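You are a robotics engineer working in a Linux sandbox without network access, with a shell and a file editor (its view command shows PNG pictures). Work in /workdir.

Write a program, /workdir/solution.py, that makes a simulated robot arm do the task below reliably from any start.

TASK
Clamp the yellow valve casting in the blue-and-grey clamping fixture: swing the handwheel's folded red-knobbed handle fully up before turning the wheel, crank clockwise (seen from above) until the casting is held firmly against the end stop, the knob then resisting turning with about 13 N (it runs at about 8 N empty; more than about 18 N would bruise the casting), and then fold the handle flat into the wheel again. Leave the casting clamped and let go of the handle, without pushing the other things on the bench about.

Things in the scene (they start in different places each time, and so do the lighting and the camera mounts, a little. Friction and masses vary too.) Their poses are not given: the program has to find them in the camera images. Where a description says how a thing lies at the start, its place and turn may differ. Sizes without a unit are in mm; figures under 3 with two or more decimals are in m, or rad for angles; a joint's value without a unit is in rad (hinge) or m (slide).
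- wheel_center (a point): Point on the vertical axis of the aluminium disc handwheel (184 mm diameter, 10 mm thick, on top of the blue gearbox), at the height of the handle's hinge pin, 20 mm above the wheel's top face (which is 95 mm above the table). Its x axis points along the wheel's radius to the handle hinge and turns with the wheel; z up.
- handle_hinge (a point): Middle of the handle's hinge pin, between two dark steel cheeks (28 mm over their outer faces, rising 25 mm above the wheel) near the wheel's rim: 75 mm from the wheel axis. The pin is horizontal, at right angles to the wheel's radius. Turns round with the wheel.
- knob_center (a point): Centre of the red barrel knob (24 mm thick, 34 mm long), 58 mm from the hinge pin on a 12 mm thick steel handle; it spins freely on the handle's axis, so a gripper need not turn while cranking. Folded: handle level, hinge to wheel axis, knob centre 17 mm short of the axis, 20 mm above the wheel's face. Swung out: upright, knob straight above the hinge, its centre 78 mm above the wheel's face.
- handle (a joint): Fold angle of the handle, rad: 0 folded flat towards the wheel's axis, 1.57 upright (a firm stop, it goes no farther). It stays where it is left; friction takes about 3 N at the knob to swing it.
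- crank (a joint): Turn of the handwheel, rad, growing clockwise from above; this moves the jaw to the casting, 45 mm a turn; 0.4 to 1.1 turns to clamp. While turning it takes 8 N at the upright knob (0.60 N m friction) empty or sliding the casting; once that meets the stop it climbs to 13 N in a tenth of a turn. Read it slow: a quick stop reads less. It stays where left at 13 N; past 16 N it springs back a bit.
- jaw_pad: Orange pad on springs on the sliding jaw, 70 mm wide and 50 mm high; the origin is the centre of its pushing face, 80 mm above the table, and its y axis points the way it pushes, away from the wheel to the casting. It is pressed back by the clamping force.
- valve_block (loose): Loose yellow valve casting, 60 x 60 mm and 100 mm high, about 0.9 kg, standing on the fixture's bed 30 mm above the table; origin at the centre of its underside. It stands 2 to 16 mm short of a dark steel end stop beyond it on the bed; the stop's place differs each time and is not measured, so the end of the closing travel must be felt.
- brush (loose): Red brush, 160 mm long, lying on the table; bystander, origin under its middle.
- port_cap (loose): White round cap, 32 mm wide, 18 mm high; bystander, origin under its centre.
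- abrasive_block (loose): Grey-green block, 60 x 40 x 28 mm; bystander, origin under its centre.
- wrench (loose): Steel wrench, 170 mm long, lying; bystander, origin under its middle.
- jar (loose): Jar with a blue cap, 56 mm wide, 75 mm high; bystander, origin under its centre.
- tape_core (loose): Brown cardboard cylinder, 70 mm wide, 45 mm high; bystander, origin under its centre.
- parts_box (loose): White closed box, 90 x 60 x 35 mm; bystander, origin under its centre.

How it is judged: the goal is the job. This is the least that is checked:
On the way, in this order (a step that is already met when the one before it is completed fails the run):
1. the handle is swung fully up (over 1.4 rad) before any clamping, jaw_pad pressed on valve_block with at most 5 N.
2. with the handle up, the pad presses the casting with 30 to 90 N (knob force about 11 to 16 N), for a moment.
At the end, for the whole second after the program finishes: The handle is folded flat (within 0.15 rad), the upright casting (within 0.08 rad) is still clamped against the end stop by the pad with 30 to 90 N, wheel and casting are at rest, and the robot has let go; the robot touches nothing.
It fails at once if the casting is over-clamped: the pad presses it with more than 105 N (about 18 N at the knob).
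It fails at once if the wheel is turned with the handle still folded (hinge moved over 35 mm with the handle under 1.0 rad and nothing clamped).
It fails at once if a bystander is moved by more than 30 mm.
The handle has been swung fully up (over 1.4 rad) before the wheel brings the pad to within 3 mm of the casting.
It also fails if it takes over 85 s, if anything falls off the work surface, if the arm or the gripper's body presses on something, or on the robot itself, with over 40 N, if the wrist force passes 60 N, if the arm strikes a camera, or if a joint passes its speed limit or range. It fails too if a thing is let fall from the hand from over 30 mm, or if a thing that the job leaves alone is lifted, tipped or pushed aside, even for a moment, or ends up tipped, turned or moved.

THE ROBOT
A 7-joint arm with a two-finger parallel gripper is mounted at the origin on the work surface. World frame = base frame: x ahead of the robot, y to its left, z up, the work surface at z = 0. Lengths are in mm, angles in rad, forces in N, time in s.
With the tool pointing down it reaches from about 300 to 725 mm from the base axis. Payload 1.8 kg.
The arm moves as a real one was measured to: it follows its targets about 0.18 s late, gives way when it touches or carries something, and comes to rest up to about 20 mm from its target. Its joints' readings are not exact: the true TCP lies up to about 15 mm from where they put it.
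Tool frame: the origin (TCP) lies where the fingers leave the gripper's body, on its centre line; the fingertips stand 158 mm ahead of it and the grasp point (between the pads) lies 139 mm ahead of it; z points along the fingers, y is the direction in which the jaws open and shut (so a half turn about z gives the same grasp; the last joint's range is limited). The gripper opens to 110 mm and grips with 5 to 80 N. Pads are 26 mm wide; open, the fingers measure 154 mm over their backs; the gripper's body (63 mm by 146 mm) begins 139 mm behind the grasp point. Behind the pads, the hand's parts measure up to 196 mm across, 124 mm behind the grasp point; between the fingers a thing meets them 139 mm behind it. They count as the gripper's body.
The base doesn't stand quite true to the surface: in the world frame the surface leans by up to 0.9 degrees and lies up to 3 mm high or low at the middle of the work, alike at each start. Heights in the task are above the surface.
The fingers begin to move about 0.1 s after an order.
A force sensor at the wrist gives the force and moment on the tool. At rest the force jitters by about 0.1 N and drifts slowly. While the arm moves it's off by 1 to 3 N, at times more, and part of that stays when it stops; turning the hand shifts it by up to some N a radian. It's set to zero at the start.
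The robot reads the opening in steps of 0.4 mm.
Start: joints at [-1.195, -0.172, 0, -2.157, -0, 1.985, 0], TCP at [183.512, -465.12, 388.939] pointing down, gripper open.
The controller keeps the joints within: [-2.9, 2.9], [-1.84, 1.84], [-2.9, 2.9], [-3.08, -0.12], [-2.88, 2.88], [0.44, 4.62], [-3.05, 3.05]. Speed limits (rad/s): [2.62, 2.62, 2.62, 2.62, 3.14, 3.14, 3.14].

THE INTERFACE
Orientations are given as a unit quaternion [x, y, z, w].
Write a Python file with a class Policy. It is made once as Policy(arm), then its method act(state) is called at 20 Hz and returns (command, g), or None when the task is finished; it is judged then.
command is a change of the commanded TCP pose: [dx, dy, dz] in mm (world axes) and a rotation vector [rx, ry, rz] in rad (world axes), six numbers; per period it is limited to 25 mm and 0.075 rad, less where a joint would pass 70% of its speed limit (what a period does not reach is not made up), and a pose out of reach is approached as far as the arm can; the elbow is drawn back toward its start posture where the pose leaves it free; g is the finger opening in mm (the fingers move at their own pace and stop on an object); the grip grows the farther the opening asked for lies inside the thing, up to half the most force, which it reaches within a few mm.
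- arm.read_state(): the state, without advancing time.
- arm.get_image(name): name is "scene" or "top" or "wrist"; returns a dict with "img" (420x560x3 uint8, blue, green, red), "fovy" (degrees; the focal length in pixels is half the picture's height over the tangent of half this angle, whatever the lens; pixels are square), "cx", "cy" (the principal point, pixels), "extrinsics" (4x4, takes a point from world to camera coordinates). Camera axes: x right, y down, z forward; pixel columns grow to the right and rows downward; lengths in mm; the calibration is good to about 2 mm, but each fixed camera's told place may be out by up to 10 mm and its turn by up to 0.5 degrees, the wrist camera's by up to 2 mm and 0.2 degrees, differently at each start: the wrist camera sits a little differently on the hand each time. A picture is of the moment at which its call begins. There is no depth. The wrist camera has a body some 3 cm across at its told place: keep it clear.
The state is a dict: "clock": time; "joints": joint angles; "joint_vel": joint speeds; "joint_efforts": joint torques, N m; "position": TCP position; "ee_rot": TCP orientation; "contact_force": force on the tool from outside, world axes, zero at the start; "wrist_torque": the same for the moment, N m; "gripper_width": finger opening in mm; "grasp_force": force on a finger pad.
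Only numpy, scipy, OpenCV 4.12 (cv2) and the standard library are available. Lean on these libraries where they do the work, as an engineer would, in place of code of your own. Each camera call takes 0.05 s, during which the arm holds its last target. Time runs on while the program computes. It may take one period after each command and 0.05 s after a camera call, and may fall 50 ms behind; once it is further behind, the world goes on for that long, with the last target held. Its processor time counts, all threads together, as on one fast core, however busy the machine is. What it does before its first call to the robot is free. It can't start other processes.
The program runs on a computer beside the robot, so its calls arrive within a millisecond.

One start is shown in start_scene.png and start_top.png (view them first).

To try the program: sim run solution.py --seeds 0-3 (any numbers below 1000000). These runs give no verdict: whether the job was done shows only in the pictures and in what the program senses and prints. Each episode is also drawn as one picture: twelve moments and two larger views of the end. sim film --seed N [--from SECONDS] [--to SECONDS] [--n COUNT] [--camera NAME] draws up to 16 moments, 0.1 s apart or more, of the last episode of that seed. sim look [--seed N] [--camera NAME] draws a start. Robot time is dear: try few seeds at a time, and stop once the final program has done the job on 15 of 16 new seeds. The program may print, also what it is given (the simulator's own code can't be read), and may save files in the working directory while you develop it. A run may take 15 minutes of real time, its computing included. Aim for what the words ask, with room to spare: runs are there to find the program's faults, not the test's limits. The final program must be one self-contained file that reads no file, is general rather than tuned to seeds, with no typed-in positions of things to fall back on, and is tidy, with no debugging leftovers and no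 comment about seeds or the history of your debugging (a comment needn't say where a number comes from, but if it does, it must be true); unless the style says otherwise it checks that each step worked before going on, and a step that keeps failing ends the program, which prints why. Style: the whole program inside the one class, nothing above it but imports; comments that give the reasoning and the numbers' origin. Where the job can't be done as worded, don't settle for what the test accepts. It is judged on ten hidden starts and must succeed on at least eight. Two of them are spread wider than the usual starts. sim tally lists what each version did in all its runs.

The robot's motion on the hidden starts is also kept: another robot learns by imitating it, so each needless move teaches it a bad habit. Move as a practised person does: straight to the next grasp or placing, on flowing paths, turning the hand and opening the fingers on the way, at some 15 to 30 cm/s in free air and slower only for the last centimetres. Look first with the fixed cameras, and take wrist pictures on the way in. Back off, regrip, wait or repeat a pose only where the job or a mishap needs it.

```bash
cd /workdir; ls -la; sim --help; nproc; python3 -V
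```

View /workdir/start_scene.png

View /workdir/start_top.png

```text
total 692
drwxr-xr-x  3 agent agent   4096 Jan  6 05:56 .
drwxr-xr-x 23 root  root    4096 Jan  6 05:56 ..
drwxr-xr-x  2 agent agent   4096 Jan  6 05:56 pics
-rw-r--r--  1 agent agent 366348 Jan  1  1970 start_scene.png
-rw-r--r--  1 agent agent 324634 Jan  1  1970 start_top.png
usage: sim [-h] {run,look,film,tally} ...

positional arguments:
  {run,look,film,tally}

options:
  -h, --help            show this help message and exit
4
Python 3.13.15
```

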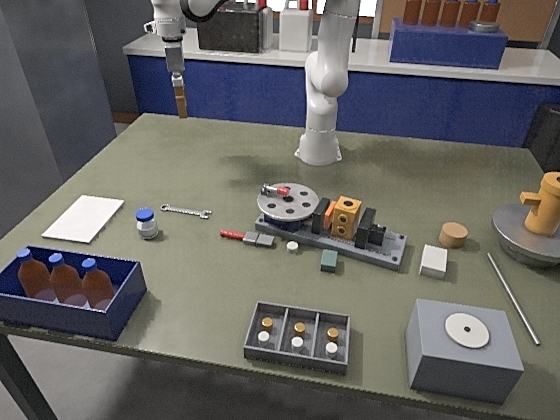

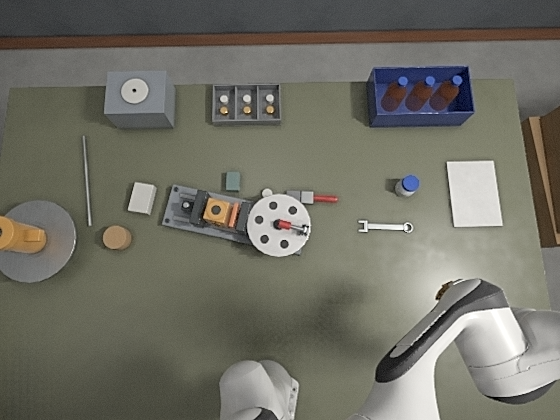

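```bash
cd /workdir; for c in run look film tally; do sim $c --help; done; ls pics; sim look --seed 1; sim look --seed 1 --camera wrist; ls pics
```

```text
usage: sim run [-h] [--seeds SEEDS] [--film] program

positional arguments:
  program

options:
  -h, --help     show this help message and exit
  --seeds SEEDS
  --film
usage: sim look [-h] [--seed SEED] [--camera CAMERA]

options:
  -h, --help       show this help message and exit
  --seed SEED
  --camera CAMERA
usage: sim film [-h] [--seed SEED] [--from START] [--to STOP] [--n N]
                [--camera CAMERA]

options:
  -h, --help       show this help message and exit
  --seed SEED
  --from START
  --to STOP
  --n N
  --camera CAMERA
usage: sim tally [-h] [program]

positional arguments:
  program

options:
  -h, --help  show this help message and exit
picture: /workdir/pics/look_1.png
picture: /workdir/pics/look_2.png
look_1.png
look_2.png
```

View /workdir/pics/look_1.png

View /workdir/pics/look_2.png

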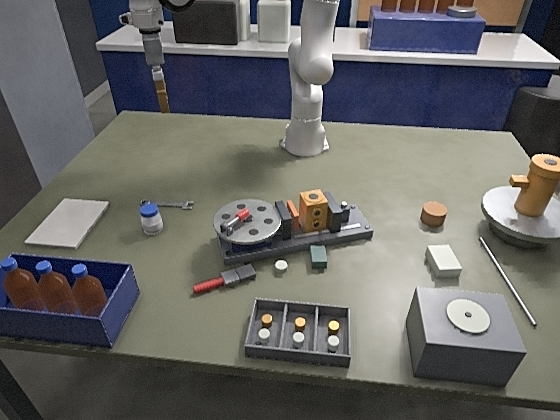

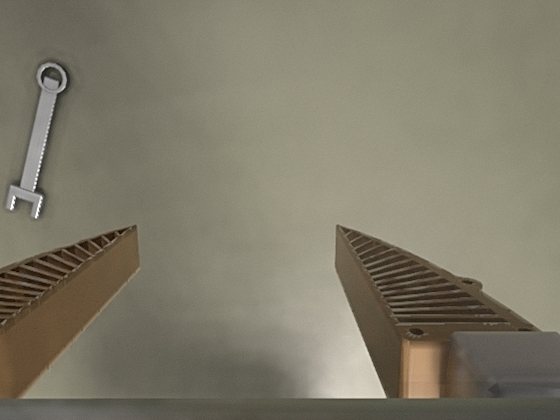

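```bash
cd /workdir; mkdir -p data; cat > grab.py <<'E'
import numpy as np, pickle, time
class Policy:
    def __init__(s, arm): s.arm=arm
    def act(s, st):
        d={n:s.arm.get_image(n) for n in ('scene','top','wrist')}
        d['state']=st
        f='data/g_%d.pkl'%(time.time()*1000)
        pickle.dump(d,open(f,'wb')); print(f)
        np.set_printoptions(precision=3,suppress=True)
        print(st)
        for n in ('scene','top','wrist'): print(n,{k:v for k,v in d[n].items() if k!='img'})
        return None
E
time sim run grab.py --seeds 0-7 > grab.log; head -70 grab.log; ls data pics
```

```text
seed 0: ran (1.45 s)
  peaks (forces smoothed over 0.04 s; joint_speed as a share of its limit): {'wrist_N': 0.08, 'joint_speed': 0.0}
  printed:
    data/g_1799215014610.pkl
    {'clock': 0.0, 'joints': array([-1.195, -0.161,  0.   , -2.156,  0.   ,  1.985,  0.   ]), 'joint_vel': array([-0.002, -0.001, -0.001, -0.001,  0.001,  0.002,  0.001]), 'joint_efforts': array([ -0.312, -28.663,  -0.524,  26.004,   0.733,   2.859,  -0.031]), 'position': array([ 183.809, -465.82 ,  384.017]), 'ee_rot': array([ 0.827, -0.563, -0.004, -0.003]), 'contact_force': array([0., 0., 0.]), 'wrist_torque': array([-0.004, -0.003, -0.007]), 'grasp_force': 0.0, 'gripper_width': 110.376}
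    scene {'fovy': 54.364124138542344, 'cx': 280.35758952389597, 'cy': 209.9945411730694, 'extrinsics': array([[  -0.149,    0.989,    0.017,  114.701],
           [   0.622,    0.108,   -0.775, -244.26 ],
           [  -0.769,   -0.105,   -0.631, 1607.644],
           [   0.   ,    0.   ,    0.   ,    1.   ]])}
    top {'fovy': 55.80532648469606, 'cx': 278.76674075881374, 'cy': 201.2210168307765, 'extrinsics': array([[  -0.027,   -1.   ,   -0.012,  -41.509],
           [  -0.974,    0.029,   -0.224,  543.362],
           [   0.225,    0.005,   -0.974, 1117.768],
           [   0.   ,    0.   ,    0.   ,    1.   ]])}
    wrist {'fovy': 54.145247316909725, 'cx': 275.0446159490694, 'cy': 206.91704840551168, 'extrinsics': array([[ -0.93 ,  -0.368,   0.001, -19.815],
           [ -0.359,   0.908,   0.218, 458.713],
           [ -0.081,   0.202,  -0.976, 560.917],
           [  0.   ,   0.   ,   0.   ,   1.   ]])}
seed 1: ran (1.45 s)
  peaks (forces smoothed over 0.04 s; joint_speed as a share of its limit): {'wrist_N': 0.08, 'joint_speed': 0.0}
  printed:
    data/g_1799215013592.pkl
    {'clock': 0.0, 'joints': array([-1.195, -0.161,  0.   , -2.156,  0.   ,  1.985, -0.   ]), 'joint_vel': array([-0.002, -0.   ,  0.003,  0.001,  0.001,  0.001,  0.002]), 'joint_efforts': array([ -0.31 , -28.646,  -0.515,  26.024,   0.748,   2.866,  -0.032]), 'position': array([ 183.809, -465.821,  384.014]), 'ee_rot': array([ 0.827, -0.563, -0.004, -0.003]), 'contact_force': array([0., 0., 0.]), 'wrist_torque': array([ 0.007, -0.015,  0.004]), 'grasp_force': 0.0, 'gripper_width': 110.376}
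    scene {'fovy': 54.364124138542344, 'cx': 280.35758952389597, 'cy': 209.9945411730694, 'extrinsics': array([[  -0.119,    0.993,    0.018,   93.106],
           [   0.612,    0.087,   -0.786, -253.107],
           [  -0.782,   -0.083,   -0.617, 1589.809],
           [   0.   ,    0.   ,    0.   ,    1.   ]])}
    top {'fovy': 55.80532648469606, 'cx': 278.76674075881374, 'cy': 201.2210168307765, 'extrinsics': array([[  -0.039,   -0.999,   -0.022,  -14.894],
           [  -0.972,    0.043,   -0.232,  534.354],
           [   0.233,    0.012,   -0.973, 1136.084],
           [   0.   ,    0.   ,    0.   ,    1.   ]])}
    wrist {'fovy': 54.145247316909725, 'cx': 275.0446159490694, 'cy': 206.91704840551168, 'extrinsics': array([[ -0.93 ,  -0.368,   0.001, -19.817],
           [ -0.359,   0.908,   0.218, 458.712],
           [ -0.081,   0.202,  -0.976, 560.919],
           [  0.   ,   0.   ,   0.   ,   1.   ]])}
seed 2: ran (1.45 s)
  peaks (forces smoothed over 0.04 s; joint_speed as a share of its limit): {'wrist_N': 0.08, 'joint_speed': 0.0}
  printed:
    data/g_1799215014914.pkl
    {'clock': 0.0, 'joints': array([-1.195, -0.161,  0.   , -2.156, -0.   ,  1.985,  0.   ]), 'joint_vel': array([ 0.001,  0.001,  0.002, -0.002,  0.001, -0.   ,  0.001]), 'joint_efforts': array([ -0.312, -28.662,  -0.541,  26.004,   0.738,   2.861,  -0.05 ]), 'position': array([ 183.812, -465.821,  384.016]), 'ee_rot': array([ 0.827, -0.563, -0.004, -0.003]), 'contact_force': array([0., 0., 0.]), 'wrist_torque': array([ 0.002,  0.009, -0.005]), 'grasp_force': 0.0, 'gripper_width': 110.376}
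    scene {'fovy': 54.364124138542344, 'cx': 280.35758952389597, 'cy': 209.9945411730694, 'extrinsics': array([[  -0.152,    0.988,   -0.007,  132.972],
           [   0.62 ,    0.09 ,   -0.78 , -262.134],
           [  -0.77 ,   -0.123,   -0.626, 1610.803],
           [   0.   ,    0.   ,    0.   ,    1.   ]])}
    top {'fovy': 55.80532648469606, 'cx': 278.76674075881374, 'cy': 201.2210168307765, 'extrinsics': array([[  -0.1  ,   -0.995,   -0.008,    0.881],
           [  -0.968,    0.099,   -0.23 ,  549.254],
           [   0.23 ,   -0.015,   -0.973, 1142.791],
           [   0.   ,    0.   ,    0.   ,    1.   ]])}
    wrist {'fovy': 54.145247316909725, 'cx': 275.0446159490694, 'cy': 206.91704840551168, 'extrinsics': array([[ -0.93 ,  -0.368,   0.001, -19.819],
           [ -0.359,   0.908,   0.218, 458.709],
           [ -0.081,   0.202,  -0.976, 560.922],
           [  0.   ,   0.   ,   0.   ,   1.   ]])}
seed 3: ran (1.45 s)
  peaks (forces smoothed over 0.04 s; joint_speed as a share of its limit): {'wrist_N': 0.08, 'joint_speed': 0.0}
  printed:
    data/g_1799215014810.pkl
    {'clock': 0.0, 'joints': array([-1.195, -0.161,  0.   , -2.156,  0.   ,  1.985,  0.   ]), 'joint_vel': array([ 0.   ,  0.001,  0.   , -0.002, -0.   , -0.002,  0.001]), 'joint_efforts': array([ -0.295, -28.655,  -0.532,  25.988,   0.737,   2.871,  -0.028]), 'position': array([ 183.81 , -465.821,  384.016]), 'ee_rot': array([ 0.827, -0.563, -0.004, -0.003]), 'contact_force': array([0., 0., 0.]), 'wrist_torque': array([-0.004, -0.006, -0.009]), 'grasp_force': 0.0, 'gripper_width': 110.376}
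    scene {'fovy': 54.364124138542344, 'cx': 280.35758952389597, 'cy': 209.9945411730694, 'extrinsics': array([[  -0.146,    0.989,    0.   ,  132.499],
           [   0.622,    0.092,   -0.778, -264.757],
           [  -0.769,   -0.114,   -0.629, 1610.831],
           [   0.   ,    0.   ,    0.   ,    1.   ]])}
    top {'fovy': 55.80532648469606, 'cx': 278.76674075881374, 'cy': 201.2210168307765, 'extrinsics': array([[   0.023,   -1.   ,   -0.013,  -44.176],
           [  -0.98 ,   -0.02 ,   -0.199,  521.171],
           [   0.198,    0.017,   -0.98 , 1158.676],
           [   0.   ,    0.   ,    0.   ,    1.   ]])}
    wrist {'fovy': 54.145247316909725, 'cx': 275.0446159490694, 'cy': 206.91704840551168, 'extrinsics': array([[ -0.93 ,  -0.368,   0.001, -19.816],
           [ -0.359,   0.908,   0.218, 458.711],
           [ -0.081,   0.202,  -0.976, 560.918],
           [  0.   ,   0.   ,   0.   ,   1.   ]])}
seed 4: ran (1.45 s)
  peaks (forces smoothed over 0.04 s; joint_speed as a share of its limit): {'wrist_N': 0.08, 'joint_speed': 0.0}
data:
g_1799215013592.pkl
g_1799215014610.pkl
g_1799215014810.pkl
g_1799215014914.pkl
g_1799215018463.pkl
g_1799215018794.pkl
g_1799215019017.pkl
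g_1799215019408.pkl

pics:
look_1.png
look_2.png

real	0m9.634s
user	0m0.028s
sys	0m0.008s
```

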